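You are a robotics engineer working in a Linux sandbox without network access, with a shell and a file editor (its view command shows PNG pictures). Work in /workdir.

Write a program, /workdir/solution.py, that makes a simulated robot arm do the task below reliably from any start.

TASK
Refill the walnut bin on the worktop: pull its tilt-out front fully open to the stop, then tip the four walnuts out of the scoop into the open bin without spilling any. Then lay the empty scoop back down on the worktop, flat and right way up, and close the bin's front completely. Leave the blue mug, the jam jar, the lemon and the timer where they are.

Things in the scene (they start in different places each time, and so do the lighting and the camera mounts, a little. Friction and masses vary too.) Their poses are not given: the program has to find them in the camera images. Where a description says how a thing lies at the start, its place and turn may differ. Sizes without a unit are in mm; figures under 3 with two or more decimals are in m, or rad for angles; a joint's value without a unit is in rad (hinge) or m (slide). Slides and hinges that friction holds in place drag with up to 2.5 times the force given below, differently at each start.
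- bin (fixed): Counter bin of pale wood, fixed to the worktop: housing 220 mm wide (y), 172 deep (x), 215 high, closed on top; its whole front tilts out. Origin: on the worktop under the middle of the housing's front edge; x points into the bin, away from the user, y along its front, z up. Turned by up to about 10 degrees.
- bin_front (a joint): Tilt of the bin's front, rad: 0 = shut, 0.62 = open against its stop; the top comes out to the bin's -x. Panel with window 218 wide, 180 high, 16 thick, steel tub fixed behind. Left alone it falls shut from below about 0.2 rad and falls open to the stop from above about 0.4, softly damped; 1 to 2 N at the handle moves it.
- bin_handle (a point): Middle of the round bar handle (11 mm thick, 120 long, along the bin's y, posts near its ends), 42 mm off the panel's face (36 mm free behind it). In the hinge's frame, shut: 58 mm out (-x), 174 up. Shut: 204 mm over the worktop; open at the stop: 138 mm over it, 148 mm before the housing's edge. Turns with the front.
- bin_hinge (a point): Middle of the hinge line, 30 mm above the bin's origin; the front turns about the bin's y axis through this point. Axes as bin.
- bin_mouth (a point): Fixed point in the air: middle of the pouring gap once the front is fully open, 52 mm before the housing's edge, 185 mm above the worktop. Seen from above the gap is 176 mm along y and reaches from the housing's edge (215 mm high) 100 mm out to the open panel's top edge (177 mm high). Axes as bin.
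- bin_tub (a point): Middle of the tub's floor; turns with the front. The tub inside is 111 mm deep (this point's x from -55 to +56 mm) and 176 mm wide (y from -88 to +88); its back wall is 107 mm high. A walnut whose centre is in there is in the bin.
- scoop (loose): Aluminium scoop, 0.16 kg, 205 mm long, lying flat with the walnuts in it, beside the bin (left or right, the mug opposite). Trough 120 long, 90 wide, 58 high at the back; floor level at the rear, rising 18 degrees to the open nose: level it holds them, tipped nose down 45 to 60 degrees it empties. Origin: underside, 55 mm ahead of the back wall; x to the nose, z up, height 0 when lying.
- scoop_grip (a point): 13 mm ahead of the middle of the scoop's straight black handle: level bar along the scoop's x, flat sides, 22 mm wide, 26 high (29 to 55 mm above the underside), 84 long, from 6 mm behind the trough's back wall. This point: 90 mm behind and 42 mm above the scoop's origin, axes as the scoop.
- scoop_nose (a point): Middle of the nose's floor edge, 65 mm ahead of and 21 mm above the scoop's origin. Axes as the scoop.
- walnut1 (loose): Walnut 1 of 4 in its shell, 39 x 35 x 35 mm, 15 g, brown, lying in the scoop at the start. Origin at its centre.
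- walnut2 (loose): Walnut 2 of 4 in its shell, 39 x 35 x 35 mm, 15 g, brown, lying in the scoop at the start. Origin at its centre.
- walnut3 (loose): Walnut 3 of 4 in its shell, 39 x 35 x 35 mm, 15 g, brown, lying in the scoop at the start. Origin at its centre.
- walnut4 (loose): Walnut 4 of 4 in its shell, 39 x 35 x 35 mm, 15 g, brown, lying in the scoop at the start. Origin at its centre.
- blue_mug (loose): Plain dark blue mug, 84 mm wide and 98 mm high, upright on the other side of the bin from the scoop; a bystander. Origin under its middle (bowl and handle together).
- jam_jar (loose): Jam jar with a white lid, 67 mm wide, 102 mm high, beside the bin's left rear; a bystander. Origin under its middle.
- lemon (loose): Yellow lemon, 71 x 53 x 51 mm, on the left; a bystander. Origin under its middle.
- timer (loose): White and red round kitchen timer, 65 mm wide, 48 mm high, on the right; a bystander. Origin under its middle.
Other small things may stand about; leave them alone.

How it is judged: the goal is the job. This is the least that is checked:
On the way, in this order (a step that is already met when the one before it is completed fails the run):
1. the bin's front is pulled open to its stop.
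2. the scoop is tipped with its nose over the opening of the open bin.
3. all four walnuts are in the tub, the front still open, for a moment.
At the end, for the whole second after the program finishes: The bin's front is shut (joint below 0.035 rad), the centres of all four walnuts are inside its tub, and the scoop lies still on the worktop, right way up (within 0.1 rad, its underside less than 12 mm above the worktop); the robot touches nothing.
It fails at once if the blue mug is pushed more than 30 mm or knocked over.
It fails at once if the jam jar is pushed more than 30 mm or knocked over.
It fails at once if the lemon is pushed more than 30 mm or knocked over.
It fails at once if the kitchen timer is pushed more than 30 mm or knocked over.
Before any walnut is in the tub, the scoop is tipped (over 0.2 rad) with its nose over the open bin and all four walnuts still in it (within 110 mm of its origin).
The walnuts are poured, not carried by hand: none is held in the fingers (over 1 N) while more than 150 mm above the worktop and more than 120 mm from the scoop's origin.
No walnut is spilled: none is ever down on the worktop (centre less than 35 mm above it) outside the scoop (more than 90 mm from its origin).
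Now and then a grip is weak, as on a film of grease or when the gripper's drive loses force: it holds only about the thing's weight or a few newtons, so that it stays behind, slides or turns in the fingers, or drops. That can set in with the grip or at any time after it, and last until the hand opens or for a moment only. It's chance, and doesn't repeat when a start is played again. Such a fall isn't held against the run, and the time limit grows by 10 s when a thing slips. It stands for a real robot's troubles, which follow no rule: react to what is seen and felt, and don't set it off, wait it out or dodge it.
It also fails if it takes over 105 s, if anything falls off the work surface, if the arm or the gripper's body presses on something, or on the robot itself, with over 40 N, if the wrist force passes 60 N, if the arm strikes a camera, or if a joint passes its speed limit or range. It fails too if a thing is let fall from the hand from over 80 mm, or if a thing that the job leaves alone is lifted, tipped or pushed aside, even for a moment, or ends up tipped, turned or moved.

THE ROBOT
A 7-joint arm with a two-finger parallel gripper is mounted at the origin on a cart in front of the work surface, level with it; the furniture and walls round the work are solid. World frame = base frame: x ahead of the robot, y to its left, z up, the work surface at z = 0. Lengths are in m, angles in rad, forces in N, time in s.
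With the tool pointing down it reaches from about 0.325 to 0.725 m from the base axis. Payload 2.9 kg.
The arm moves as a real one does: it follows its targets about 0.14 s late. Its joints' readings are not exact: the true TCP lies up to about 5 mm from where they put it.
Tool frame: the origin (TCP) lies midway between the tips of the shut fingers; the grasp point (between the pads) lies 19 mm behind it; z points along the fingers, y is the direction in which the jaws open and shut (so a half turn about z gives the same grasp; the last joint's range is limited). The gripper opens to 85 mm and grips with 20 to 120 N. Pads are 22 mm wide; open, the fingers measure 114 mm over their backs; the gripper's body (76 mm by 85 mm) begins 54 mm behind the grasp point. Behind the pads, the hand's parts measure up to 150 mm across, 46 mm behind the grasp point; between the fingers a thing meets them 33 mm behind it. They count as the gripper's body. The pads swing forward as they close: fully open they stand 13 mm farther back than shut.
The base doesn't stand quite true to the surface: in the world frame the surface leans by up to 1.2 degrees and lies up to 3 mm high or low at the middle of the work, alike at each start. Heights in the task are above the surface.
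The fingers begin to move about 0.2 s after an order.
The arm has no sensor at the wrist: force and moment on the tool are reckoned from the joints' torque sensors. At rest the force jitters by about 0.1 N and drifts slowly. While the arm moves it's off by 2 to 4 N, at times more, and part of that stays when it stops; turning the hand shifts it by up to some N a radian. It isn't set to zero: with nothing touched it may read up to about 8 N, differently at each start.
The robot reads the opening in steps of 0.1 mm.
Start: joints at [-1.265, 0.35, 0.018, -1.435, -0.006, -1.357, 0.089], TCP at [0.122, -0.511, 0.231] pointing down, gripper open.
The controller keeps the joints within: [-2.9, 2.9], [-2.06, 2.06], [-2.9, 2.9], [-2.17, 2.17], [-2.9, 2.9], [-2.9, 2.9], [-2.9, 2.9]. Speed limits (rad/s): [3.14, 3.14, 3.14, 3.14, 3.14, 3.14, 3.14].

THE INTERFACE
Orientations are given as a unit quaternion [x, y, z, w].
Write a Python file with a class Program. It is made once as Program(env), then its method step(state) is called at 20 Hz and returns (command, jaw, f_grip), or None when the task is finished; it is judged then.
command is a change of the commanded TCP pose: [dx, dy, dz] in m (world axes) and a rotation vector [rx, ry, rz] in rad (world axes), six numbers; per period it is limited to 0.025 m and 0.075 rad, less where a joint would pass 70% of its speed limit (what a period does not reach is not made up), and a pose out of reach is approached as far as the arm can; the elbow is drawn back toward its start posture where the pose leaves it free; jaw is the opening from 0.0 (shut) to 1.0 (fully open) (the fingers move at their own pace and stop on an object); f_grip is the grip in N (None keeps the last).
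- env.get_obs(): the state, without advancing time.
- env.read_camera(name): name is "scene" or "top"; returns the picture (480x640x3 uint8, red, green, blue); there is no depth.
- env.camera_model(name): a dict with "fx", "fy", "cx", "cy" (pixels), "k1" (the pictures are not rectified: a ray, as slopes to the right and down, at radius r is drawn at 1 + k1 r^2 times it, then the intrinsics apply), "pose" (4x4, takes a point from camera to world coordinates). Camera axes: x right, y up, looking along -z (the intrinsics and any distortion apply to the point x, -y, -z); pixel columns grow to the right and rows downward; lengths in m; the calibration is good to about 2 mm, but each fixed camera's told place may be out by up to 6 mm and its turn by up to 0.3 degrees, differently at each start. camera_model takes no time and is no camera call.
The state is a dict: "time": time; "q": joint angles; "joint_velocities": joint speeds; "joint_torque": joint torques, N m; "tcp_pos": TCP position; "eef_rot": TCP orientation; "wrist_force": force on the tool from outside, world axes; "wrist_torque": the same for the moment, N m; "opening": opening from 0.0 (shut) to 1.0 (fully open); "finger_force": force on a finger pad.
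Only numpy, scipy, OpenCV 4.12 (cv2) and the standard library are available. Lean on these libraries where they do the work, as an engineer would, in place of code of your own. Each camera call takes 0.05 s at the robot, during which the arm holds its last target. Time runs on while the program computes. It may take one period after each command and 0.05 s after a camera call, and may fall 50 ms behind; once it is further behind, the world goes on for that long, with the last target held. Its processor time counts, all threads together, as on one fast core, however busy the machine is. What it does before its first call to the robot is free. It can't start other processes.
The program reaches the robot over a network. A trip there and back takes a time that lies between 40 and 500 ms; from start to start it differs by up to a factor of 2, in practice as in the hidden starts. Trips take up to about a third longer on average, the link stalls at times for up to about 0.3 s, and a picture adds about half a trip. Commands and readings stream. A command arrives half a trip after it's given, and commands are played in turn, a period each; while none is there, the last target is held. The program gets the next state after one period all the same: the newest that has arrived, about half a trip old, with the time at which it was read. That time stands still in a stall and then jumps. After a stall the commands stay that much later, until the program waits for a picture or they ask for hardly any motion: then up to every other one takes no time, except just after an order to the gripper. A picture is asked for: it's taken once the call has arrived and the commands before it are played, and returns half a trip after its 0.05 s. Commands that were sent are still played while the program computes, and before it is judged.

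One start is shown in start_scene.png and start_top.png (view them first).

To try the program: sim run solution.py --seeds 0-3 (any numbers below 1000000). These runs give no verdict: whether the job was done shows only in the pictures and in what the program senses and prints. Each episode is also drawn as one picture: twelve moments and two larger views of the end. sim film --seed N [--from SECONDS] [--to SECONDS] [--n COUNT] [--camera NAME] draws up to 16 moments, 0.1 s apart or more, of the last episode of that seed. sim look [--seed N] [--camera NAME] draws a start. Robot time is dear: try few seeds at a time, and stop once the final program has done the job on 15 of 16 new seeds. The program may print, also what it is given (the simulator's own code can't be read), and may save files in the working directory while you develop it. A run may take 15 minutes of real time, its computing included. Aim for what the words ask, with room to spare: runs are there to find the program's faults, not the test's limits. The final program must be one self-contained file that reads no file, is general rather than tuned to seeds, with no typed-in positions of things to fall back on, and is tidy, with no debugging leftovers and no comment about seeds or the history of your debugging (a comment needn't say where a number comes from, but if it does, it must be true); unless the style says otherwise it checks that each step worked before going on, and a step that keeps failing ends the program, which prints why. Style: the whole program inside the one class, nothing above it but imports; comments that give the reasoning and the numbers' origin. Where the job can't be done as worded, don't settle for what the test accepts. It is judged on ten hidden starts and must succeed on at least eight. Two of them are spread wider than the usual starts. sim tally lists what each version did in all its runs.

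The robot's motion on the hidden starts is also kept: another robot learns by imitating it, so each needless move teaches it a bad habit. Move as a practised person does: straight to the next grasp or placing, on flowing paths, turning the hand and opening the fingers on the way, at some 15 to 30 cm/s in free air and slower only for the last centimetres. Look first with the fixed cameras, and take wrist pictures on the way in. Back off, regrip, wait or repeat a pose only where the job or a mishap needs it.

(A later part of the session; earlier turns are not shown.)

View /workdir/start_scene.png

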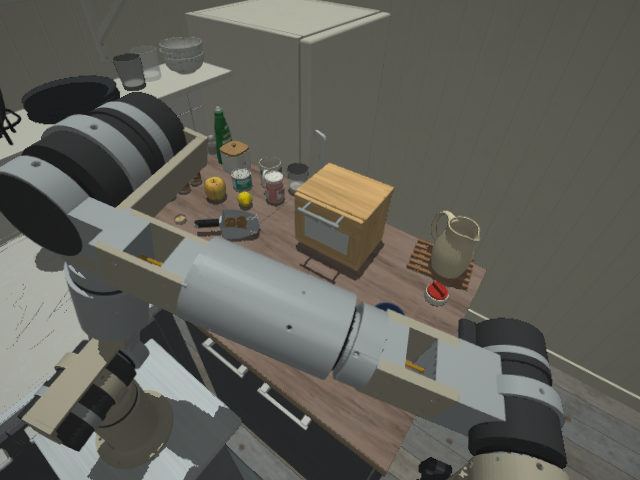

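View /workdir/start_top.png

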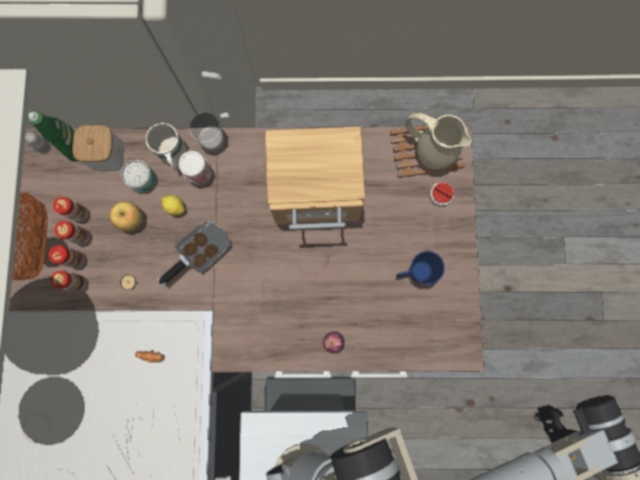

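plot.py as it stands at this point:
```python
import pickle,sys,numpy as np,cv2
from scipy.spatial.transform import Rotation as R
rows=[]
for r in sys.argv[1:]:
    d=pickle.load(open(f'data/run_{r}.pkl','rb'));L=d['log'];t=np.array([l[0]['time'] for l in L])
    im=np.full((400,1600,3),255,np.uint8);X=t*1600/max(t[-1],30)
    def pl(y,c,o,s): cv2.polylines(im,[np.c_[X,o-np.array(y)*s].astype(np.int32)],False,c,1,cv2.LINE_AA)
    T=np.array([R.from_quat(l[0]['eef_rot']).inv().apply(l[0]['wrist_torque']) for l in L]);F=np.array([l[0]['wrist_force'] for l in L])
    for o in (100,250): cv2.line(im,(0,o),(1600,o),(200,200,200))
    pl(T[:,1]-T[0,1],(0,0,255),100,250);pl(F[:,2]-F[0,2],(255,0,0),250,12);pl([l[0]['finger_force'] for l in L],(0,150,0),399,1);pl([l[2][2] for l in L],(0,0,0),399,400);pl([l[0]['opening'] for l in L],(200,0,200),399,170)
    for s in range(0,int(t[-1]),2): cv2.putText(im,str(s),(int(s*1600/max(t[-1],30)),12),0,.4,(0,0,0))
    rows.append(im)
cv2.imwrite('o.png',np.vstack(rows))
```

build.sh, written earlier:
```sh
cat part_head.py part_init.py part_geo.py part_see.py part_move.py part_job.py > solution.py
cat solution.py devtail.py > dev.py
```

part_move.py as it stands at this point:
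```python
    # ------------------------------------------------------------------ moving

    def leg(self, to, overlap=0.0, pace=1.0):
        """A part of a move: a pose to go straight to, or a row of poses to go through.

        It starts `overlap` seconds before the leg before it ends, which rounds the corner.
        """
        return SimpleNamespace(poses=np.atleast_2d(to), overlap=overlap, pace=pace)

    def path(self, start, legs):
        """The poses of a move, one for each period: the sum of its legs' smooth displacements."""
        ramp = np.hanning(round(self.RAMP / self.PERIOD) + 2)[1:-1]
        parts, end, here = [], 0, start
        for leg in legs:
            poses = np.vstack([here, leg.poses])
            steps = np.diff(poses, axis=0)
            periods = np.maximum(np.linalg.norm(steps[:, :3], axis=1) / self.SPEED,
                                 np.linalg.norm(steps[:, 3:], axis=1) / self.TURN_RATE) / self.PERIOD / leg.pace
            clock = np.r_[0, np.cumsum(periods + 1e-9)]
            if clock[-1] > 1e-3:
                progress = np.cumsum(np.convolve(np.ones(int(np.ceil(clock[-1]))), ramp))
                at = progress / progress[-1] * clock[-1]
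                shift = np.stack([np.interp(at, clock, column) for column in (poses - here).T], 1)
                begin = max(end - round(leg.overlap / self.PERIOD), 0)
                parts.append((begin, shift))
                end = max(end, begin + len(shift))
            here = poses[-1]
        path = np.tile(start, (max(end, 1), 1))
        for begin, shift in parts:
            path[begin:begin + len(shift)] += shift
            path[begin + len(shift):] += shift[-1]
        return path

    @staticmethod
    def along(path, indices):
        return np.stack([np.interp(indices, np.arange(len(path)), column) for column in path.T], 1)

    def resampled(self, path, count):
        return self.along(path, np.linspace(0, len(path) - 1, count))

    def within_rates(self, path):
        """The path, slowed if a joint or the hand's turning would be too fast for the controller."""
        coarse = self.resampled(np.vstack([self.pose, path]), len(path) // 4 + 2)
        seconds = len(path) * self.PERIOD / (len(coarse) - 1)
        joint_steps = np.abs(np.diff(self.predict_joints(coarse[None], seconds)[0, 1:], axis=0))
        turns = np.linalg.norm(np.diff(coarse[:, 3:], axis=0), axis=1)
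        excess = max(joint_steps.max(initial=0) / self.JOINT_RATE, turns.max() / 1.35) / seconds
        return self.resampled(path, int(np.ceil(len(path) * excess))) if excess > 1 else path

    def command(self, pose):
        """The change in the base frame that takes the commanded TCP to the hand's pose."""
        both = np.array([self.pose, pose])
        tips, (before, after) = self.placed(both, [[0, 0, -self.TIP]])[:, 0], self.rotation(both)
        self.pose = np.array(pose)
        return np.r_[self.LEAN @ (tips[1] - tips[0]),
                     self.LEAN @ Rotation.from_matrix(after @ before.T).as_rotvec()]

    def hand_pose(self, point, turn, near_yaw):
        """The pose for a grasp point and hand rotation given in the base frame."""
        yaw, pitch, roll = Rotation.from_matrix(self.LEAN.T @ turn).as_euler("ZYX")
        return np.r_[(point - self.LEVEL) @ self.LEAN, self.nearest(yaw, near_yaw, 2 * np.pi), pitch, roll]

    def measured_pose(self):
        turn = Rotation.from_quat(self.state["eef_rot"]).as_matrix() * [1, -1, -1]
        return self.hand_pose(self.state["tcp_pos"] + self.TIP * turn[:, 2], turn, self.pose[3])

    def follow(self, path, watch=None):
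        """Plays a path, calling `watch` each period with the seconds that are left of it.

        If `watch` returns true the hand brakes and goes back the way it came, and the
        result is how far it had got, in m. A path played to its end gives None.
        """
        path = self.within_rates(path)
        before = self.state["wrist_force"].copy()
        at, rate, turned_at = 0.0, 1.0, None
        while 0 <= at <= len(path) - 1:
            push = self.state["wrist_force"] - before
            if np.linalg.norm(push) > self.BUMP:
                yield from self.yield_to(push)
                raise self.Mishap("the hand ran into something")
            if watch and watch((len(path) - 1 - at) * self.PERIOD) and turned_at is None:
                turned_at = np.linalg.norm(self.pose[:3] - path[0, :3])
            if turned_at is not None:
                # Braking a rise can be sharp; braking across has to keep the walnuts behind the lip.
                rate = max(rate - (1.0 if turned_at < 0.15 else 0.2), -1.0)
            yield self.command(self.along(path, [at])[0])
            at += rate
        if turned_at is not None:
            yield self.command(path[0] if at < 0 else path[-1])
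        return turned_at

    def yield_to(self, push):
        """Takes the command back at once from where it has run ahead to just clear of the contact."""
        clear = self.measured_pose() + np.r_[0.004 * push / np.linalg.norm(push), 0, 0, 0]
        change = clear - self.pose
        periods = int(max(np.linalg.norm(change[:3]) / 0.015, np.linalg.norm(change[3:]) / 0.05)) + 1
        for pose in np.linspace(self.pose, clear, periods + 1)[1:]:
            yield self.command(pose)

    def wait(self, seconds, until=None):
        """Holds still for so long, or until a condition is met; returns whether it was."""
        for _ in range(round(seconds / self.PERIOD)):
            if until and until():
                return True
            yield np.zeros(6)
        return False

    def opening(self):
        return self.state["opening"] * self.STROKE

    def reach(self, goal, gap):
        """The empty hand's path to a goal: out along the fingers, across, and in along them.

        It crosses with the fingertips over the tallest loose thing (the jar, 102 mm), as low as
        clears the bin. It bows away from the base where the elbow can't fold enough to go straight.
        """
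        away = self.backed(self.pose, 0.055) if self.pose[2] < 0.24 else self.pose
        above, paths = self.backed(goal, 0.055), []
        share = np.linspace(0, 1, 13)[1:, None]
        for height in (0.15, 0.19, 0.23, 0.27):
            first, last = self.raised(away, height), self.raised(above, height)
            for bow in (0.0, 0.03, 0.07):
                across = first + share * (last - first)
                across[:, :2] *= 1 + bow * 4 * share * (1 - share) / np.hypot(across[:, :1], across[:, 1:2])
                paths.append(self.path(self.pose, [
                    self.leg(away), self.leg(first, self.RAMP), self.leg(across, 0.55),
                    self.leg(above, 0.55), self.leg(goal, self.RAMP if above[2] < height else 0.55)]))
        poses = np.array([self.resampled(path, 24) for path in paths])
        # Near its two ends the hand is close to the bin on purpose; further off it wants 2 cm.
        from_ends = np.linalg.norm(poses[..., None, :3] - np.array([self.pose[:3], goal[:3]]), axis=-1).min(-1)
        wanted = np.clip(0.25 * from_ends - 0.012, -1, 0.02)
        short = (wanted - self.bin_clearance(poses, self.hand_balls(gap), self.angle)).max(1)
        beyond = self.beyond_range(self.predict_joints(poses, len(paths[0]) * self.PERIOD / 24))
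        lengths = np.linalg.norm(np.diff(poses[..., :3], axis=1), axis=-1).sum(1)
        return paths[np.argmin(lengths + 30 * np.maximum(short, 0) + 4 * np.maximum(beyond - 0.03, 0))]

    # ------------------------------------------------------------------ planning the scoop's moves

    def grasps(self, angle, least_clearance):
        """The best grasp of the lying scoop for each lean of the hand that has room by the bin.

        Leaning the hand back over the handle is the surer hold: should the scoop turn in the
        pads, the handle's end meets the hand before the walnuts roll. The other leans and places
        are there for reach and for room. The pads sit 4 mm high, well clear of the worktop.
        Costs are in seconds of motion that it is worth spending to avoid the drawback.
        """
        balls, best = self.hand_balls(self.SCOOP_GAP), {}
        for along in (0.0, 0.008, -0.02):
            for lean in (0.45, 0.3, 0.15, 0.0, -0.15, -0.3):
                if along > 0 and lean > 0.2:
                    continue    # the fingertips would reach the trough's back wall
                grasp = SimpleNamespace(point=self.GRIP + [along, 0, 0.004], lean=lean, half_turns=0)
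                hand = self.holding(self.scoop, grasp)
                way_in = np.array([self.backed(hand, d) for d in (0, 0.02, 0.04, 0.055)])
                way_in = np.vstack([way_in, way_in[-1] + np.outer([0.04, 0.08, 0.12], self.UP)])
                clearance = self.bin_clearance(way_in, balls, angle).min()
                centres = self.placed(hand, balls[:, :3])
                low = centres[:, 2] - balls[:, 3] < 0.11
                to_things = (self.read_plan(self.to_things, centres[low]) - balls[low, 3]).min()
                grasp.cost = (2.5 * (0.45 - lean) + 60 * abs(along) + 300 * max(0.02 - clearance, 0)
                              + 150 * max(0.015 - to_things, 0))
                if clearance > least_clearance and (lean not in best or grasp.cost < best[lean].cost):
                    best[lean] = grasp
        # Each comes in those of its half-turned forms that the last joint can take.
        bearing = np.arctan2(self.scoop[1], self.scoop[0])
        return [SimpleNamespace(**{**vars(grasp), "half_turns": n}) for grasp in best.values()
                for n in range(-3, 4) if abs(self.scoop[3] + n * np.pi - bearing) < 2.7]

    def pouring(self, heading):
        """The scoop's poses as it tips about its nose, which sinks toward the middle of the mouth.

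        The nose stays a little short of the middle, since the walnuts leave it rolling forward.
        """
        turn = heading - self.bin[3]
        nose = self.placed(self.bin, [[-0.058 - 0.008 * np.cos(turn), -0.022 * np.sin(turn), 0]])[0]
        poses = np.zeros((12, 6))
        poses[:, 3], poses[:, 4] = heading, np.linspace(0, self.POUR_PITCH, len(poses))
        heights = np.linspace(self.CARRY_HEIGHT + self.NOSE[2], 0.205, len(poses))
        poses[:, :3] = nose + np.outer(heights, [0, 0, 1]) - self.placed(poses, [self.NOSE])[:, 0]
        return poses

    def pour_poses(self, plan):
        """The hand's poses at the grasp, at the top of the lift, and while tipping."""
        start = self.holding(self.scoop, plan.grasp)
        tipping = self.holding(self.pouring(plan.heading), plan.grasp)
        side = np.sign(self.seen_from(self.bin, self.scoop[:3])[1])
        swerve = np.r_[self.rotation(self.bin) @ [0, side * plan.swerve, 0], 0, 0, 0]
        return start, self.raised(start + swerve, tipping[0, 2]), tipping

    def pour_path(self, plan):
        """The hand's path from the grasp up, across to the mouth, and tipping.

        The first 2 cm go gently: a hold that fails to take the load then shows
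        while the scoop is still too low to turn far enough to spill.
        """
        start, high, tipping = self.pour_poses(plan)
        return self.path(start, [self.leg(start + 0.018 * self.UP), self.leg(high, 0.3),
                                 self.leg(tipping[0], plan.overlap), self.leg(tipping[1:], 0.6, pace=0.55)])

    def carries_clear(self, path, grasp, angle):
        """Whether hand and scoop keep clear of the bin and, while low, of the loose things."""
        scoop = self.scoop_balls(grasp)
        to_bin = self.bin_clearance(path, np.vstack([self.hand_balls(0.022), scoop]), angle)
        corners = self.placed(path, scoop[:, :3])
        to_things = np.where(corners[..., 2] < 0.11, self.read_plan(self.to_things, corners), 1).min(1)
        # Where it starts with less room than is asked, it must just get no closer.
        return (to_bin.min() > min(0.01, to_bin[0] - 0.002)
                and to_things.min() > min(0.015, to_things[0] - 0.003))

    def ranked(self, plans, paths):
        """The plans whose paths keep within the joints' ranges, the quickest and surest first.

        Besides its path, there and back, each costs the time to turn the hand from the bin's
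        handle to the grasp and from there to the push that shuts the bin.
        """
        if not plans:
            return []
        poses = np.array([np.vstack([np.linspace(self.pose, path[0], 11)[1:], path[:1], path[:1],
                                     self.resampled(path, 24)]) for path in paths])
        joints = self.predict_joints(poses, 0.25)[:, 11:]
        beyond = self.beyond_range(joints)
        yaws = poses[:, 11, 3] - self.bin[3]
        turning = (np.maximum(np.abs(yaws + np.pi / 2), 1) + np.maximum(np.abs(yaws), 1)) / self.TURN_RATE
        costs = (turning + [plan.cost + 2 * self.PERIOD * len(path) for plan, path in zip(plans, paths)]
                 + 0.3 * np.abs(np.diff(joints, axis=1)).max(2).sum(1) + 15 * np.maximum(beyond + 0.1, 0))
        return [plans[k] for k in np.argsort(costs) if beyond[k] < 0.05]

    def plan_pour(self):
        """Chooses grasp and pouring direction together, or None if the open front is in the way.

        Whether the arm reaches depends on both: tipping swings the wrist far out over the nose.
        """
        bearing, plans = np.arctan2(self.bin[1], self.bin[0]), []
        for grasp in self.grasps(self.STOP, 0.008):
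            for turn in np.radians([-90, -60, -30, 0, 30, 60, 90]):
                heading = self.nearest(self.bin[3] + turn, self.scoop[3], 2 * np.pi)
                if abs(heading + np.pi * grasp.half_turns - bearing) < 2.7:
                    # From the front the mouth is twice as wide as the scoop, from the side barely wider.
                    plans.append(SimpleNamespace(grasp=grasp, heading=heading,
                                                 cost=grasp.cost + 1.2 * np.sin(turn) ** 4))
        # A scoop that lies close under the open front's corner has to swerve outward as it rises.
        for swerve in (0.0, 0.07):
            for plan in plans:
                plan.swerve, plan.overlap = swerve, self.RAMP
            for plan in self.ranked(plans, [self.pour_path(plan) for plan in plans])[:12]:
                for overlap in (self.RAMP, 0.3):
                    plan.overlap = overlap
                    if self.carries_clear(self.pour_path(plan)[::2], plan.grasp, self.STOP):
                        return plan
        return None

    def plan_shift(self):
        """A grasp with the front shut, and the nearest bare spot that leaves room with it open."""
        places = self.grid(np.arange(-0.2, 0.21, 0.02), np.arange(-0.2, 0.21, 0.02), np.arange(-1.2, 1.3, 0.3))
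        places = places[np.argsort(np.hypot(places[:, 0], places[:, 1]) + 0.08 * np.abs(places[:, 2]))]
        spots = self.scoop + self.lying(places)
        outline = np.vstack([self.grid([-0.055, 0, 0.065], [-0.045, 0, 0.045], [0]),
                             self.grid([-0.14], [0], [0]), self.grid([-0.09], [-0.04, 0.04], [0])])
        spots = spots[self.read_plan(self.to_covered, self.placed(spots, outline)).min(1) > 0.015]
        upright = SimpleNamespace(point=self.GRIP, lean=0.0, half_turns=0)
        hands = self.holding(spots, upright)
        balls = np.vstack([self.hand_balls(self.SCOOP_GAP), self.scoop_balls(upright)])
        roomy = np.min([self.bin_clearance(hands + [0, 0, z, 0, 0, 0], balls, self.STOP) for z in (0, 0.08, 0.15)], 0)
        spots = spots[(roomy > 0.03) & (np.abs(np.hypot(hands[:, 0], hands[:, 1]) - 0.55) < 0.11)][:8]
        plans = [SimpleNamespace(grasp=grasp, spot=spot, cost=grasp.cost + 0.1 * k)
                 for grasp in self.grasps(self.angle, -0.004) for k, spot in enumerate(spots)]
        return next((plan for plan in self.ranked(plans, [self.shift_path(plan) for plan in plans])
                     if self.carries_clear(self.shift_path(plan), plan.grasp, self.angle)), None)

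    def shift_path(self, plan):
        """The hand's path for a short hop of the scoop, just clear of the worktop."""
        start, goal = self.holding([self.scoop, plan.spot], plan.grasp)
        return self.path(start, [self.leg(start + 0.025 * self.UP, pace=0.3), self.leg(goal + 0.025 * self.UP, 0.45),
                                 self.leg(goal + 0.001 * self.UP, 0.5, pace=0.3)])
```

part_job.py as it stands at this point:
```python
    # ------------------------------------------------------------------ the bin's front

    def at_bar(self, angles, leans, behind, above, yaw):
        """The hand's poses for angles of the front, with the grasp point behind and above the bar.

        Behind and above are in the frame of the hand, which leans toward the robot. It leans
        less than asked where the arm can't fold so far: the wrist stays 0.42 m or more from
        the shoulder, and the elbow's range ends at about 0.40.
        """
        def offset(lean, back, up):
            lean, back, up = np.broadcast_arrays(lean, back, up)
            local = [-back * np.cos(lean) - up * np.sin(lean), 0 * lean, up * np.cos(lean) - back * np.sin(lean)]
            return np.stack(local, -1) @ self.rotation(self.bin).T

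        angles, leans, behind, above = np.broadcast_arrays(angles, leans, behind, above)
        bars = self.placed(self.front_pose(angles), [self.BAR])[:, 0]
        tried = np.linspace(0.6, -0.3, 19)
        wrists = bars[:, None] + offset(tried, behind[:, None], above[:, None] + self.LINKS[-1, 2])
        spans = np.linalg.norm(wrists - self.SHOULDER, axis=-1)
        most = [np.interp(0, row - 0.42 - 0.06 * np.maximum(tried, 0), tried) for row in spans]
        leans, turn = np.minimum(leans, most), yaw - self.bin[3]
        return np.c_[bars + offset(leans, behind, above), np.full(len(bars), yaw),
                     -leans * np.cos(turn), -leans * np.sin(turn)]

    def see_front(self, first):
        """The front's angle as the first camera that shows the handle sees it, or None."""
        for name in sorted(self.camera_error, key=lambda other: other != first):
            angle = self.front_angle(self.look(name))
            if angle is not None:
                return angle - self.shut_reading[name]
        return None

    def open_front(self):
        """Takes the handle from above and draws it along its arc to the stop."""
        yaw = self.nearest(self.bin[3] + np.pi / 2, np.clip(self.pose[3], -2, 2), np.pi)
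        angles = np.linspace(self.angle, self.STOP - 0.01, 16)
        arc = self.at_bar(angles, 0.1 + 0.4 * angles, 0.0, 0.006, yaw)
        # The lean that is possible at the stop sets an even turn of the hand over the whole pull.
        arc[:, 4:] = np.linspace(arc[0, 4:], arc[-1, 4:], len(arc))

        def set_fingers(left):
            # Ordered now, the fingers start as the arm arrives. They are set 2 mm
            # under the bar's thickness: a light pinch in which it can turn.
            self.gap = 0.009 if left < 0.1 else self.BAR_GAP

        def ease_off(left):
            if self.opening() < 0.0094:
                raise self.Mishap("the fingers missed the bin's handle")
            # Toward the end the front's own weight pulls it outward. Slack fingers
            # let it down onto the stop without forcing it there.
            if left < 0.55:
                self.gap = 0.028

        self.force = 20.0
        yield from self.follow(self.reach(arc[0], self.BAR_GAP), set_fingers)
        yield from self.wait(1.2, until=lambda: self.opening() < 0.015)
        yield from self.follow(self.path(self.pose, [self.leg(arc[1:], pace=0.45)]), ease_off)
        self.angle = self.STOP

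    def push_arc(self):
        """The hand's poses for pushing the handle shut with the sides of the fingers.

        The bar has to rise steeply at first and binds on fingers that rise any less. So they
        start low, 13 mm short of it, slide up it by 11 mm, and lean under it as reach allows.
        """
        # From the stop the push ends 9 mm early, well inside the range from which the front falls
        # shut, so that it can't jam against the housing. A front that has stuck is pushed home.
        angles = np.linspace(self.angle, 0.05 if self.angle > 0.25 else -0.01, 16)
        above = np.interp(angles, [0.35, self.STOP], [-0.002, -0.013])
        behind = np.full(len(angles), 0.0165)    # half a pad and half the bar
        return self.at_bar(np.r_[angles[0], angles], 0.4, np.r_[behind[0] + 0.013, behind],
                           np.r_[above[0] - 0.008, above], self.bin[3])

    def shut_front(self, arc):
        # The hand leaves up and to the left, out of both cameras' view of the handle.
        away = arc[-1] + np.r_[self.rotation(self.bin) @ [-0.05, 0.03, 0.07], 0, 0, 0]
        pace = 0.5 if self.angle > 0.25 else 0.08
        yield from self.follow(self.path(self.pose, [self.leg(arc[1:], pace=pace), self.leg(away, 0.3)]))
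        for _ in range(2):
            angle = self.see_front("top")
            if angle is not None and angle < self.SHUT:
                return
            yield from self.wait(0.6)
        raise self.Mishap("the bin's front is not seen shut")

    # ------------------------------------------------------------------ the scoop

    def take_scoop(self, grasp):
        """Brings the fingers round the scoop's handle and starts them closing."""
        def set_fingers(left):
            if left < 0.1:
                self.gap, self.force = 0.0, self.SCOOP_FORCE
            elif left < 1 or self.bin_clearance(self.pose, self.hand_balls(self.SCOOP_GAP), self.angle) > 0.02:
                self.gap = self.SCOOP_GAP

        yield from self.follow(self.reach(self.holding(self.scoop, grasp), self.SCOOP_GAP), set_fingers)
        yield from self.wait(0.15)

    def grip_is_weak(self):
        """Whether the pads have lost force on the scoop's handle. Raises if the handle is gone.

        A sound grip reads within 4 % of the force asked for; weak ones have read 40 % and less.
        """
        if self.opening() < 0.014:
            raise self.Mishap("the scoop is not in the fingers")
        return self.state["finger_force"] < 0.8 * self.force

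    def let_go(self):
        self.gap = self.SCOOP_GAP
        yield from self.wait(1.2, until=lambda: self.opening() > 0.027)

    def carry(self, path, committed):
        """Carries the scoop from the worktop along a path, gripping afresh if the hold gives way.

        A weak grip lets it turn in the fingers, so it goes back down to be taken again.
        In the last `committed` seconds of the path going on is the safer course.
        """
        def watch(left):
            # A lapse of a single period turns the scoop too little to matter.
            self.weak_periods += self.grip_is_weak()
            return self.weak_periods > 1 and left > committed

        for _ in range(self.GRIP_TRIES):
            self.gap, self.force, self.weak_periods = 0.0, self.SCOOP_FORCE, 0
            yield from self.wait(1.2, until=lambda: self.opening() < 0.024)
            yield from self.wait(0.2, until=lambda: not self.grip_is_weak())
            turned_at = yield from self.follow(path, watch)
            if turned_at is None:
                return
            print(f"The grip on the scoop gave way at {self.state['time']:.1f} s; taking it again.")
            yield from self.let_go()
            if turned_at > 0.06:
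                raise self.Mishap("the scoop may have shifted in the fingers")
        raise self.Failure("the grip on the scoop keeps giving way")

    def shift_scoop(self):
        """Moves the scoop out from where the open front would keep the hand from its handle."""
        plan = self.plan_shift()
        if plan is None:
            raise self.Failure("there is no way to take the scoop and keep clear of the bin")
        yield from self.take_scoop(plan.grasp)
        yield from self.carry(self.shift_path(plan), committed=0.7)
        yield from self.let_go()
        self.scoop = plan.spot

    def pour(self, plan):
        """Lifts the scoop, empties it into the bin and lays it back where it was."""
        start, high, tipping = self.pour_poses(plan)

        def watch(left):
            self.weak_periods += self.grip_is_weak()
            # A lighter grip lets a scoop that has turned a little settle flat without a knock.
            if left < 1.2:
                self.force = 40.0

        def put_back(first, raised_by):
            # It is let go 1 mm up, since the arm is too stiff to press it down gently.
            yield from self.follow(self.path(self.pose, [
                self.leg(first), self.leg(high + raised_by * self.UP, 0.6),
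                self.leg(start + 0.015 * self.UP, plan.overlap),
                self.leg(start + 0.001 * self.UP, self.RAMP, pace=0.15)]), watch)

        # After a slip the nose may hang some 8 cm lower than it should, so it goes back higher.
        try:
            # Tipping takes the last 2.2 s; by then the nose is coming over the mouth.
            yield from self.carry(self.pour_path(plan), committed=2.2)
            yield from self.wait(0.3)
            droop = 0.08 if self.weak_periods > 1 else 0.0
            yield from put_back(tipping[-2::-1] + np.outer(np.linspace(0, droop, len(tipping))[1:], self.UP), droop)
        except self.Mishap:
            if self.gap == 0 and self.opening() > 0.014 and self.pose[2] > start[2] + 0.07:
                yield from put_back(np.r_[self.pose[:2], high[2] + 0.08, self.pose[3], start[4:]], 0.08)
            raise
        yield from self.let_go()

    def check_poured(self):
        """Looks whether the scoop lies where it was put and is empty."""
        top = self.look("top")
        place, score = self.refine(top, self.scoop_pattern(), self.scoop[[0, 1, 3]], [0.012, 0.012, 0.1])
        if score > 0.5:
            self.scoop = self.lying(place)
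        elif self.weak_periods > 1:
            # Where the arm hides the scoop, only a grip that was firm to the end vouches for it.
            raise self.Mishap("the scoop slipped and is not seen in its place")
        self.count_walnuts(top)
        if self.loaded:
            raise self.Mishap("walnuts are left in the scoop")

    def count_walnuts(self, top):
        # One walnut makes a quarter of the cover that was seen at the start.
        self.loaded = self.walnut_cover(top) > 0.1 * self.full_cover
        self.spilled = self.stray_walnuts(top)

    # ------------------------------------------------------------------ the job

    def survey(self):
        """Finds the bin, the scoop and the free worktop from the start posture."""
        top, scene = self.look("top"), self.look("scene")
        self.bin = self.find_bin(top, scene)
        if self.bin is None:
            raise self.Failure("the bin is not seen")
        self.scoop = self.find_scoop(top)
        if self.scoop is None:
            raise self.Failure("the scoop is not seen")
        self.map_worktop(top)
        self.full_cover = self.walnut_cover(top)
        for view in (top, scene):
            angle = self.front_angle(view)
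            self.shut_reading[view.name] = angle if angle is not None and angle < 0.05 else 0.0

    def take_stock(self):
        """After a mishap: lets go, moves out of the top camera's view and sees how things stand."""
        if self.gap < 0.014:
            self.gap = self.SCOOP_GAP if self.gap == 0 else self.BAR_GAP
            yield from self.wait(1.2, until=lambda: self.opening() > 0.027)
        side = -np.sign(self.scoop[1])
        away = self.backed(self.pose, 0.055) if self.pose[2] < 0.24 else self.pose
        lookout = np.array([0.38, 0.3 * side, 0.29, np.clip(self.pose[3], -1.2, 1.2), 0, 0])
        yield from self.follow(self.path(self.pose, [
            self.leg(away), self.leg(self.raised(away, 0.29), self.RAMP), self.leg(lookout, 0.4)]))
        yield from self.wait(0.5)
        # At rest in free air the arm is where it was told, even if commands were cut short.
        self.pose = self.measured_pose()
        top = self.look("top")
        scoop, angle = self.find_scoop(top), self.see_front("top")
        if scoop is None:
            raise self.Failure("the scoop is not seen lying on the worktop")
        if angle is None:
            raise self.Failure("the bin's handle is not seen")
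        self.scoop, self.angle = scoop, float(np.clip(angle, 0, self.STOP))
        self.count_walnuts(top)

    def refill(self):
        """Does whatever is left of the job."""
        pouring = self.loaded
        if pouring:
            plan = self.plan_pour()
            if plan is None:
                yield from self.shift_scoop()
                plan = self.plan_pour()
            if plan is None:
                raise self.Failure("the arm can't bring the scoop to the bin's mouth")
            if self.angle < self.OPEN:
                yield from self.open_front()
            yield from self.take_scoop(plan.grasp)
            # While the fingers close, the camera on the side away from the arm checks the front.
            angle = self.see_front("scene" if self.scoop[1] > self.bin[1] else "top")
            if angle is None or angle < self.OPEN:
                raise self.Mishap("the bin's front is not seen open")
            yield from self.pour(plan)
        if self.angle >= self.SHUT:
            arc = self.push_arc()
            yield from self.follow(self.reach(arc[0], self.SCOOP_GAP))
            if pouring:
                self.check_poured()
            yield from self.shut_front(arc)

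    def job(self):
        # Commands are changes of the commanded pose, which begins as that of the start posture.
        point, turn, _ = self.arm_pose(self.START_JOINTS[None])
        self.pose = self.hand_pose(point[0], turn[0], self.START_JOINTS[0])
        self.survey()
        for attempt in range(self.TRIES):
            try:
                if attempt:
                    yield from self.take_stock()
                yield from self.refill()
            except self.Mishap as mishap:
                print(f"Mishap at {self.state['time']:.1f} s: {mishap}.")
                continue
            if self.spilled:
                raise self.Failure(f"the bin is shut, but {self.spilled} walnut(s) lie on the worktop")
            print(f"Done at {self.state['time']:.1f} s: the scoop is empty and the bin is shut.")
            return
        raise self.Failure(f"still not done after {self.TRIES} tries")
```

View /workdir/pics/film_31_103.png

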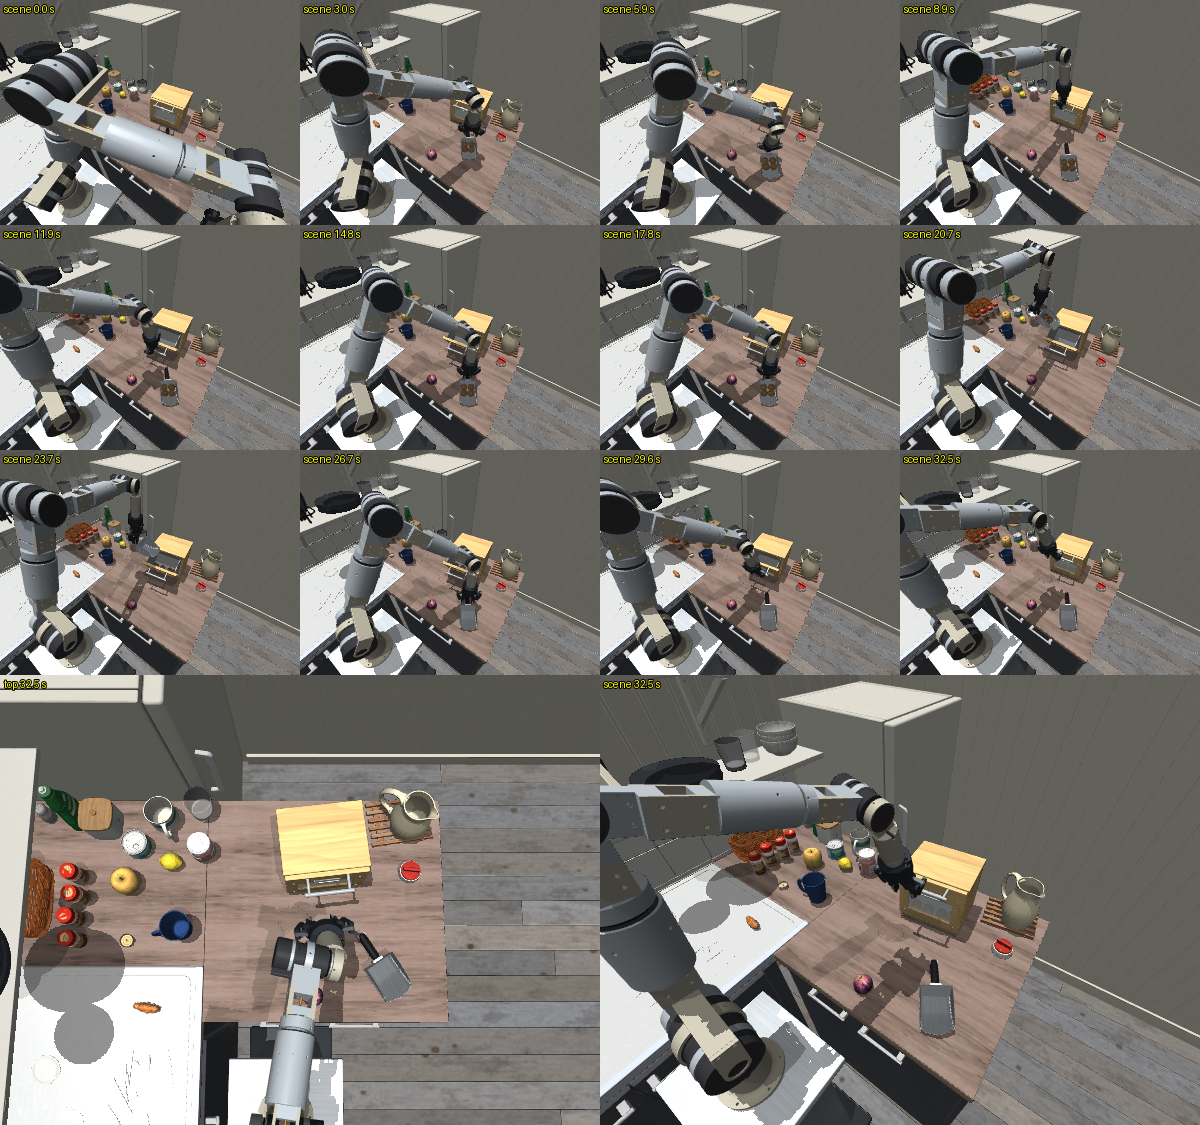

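```bash
cd /workdir; python3 - <<'E'
s=open('part_move.py').read()
s=s.replace('''                rate = max(rate - (1.0 if turned_at < 0.15 else 0.2), -1.0)''','''                rising = np.linalg.norm(self.pose[:2] - path[0, :2]) < 0.01
                rate = max(rate - (1.0 if rising else 0.2), -1.0)''')
open('part_move.py','w').write(s)
s=open('part_job.py').read()
s=s.replace("A sound grip reads within 4 % of the force asked for; weak ones have read 40 % and less.","A sound grip reads within a few per cent of the force asked for, a weak one far less.")
open('part_job.py','w').write(s)
E
sh build.sh; cat dev.py > fault.py; cat >> fault.py <<'E'
Dev = Program
class Program(Dev):
    n=0
    def pour(s, plan):
        s.n+=1
        s.POUR_PITCH = 0.15 if s.n==2 else 1.0
        yield from super().pour(plan)
    def grip_is_weak(s):
        return super().grip_is_weak() or (s.n==1 and s.pose[2]>0.275 and s.weak_periods<3 and abs(s.pose[1])<abs(s.scoop[1])-.06)
E
sim run fault.py --seeds 12 > out2.txt 2>&1; sim run dev.py --seeds 70,63,52,69 > out.txt 2>&1; cat out2.txt out.txt | grep -v "printed" | sed 's/(forces.*limit)//';python3 plot.py $(grep -o 'run_[0-9]*' out.txt | cut -c5- | head -4)
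cat > ends.py <<'E'
import sys,cv2,numpy as np,re
o=[]
for f in sys.argv[1:]:
  for s,p in re.findall(r'seed (\d+) drawn, picture: (\S+)',open(f).read()):
    im=cv2.imread(p)[675:];a=im[80:380,40:480].copy();b=im[100:400,700:1100];cv2.putText(a,s,(5,20),0,.7,(0,255,255),2);o.append(np.hstack([a,b]))
if len(o)%2:o.append(o[0]*0)
cv2.imwrite('e.png',np.vstack([np.hstack(o[i:i+2]) for i in range(0,len(o),2)]))
E
python3 ends.py out2.txt out.txt
```

View /workdir/e.png

View /workdir/o.png

```text
seed 12: ran (56.7 s, 0.43 s of it while the program computed)
  peaks : {'wrist_N': 19.38, 'joint_speed': 0.46}
    The grip on the scoop gave way at 13.3 s; taking it again.
    Mishap at 13.8 s: the scoop may have shifted in the fingers.
    Mishap at 32.4 s: walnuts are left in the scoop.
    Done at 55.0 s: the scoop is empty and the bin is shut.
    /workdir/data/run_3144.pkl
seed 12 drawn, picture: /workdir/pics/film_32_12.png
1 run
seed 70: stopped at 8.67 s: the arm or the gripper's body pressed on something with over 40 N (arm wrist1 on slate_plate4_c0) (8.67 s, 0.17 s of it while the program computed)
  peaks : {'wrist_N': 17.59, 'joint_speed': 0.4}
seed 63: ran (26.45 s, 0.14 s of it while the program computed)
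  peaks : {'wrist_N': 9.12, 'joint_speed': 0.67}
    Done at 24.8 s: the scoop is empty and the bin is shut.
    /workdir/data/run_3176.pkl
seed 52: ran (27.56 s, 0.18 s of it while the program computed)
  peaks : {'wrist_N': 10.71, 'joint_speed': 0.49}
    The grip on the scoop gave way at 10.7 s; taking it again.
    Done at 26.0 s: the scoop is empty and the bin is shut.
    /workdir/data/run_3175.pkl
seed 69: ran (25.72 s, 0.13 s of it while the program computed)
  peaks : {'wrist_N': 10.04, 'joint_speed': 0.61}
    Done at 24.1 s: the scoop is empty and the bin is shut.
    /workdir/data/run_3177.pkl
seed 52 drawn, picture: /workdir/pics/film_36_52.png
seed 63 drawn, picture: /workdir/pics/film_36_63.png
seed 69 drawn, picture: /workdir/pics/film_36_69.png
seed 70 drawn, picture: /workdir/pics/film_36_70.png
4 run
```

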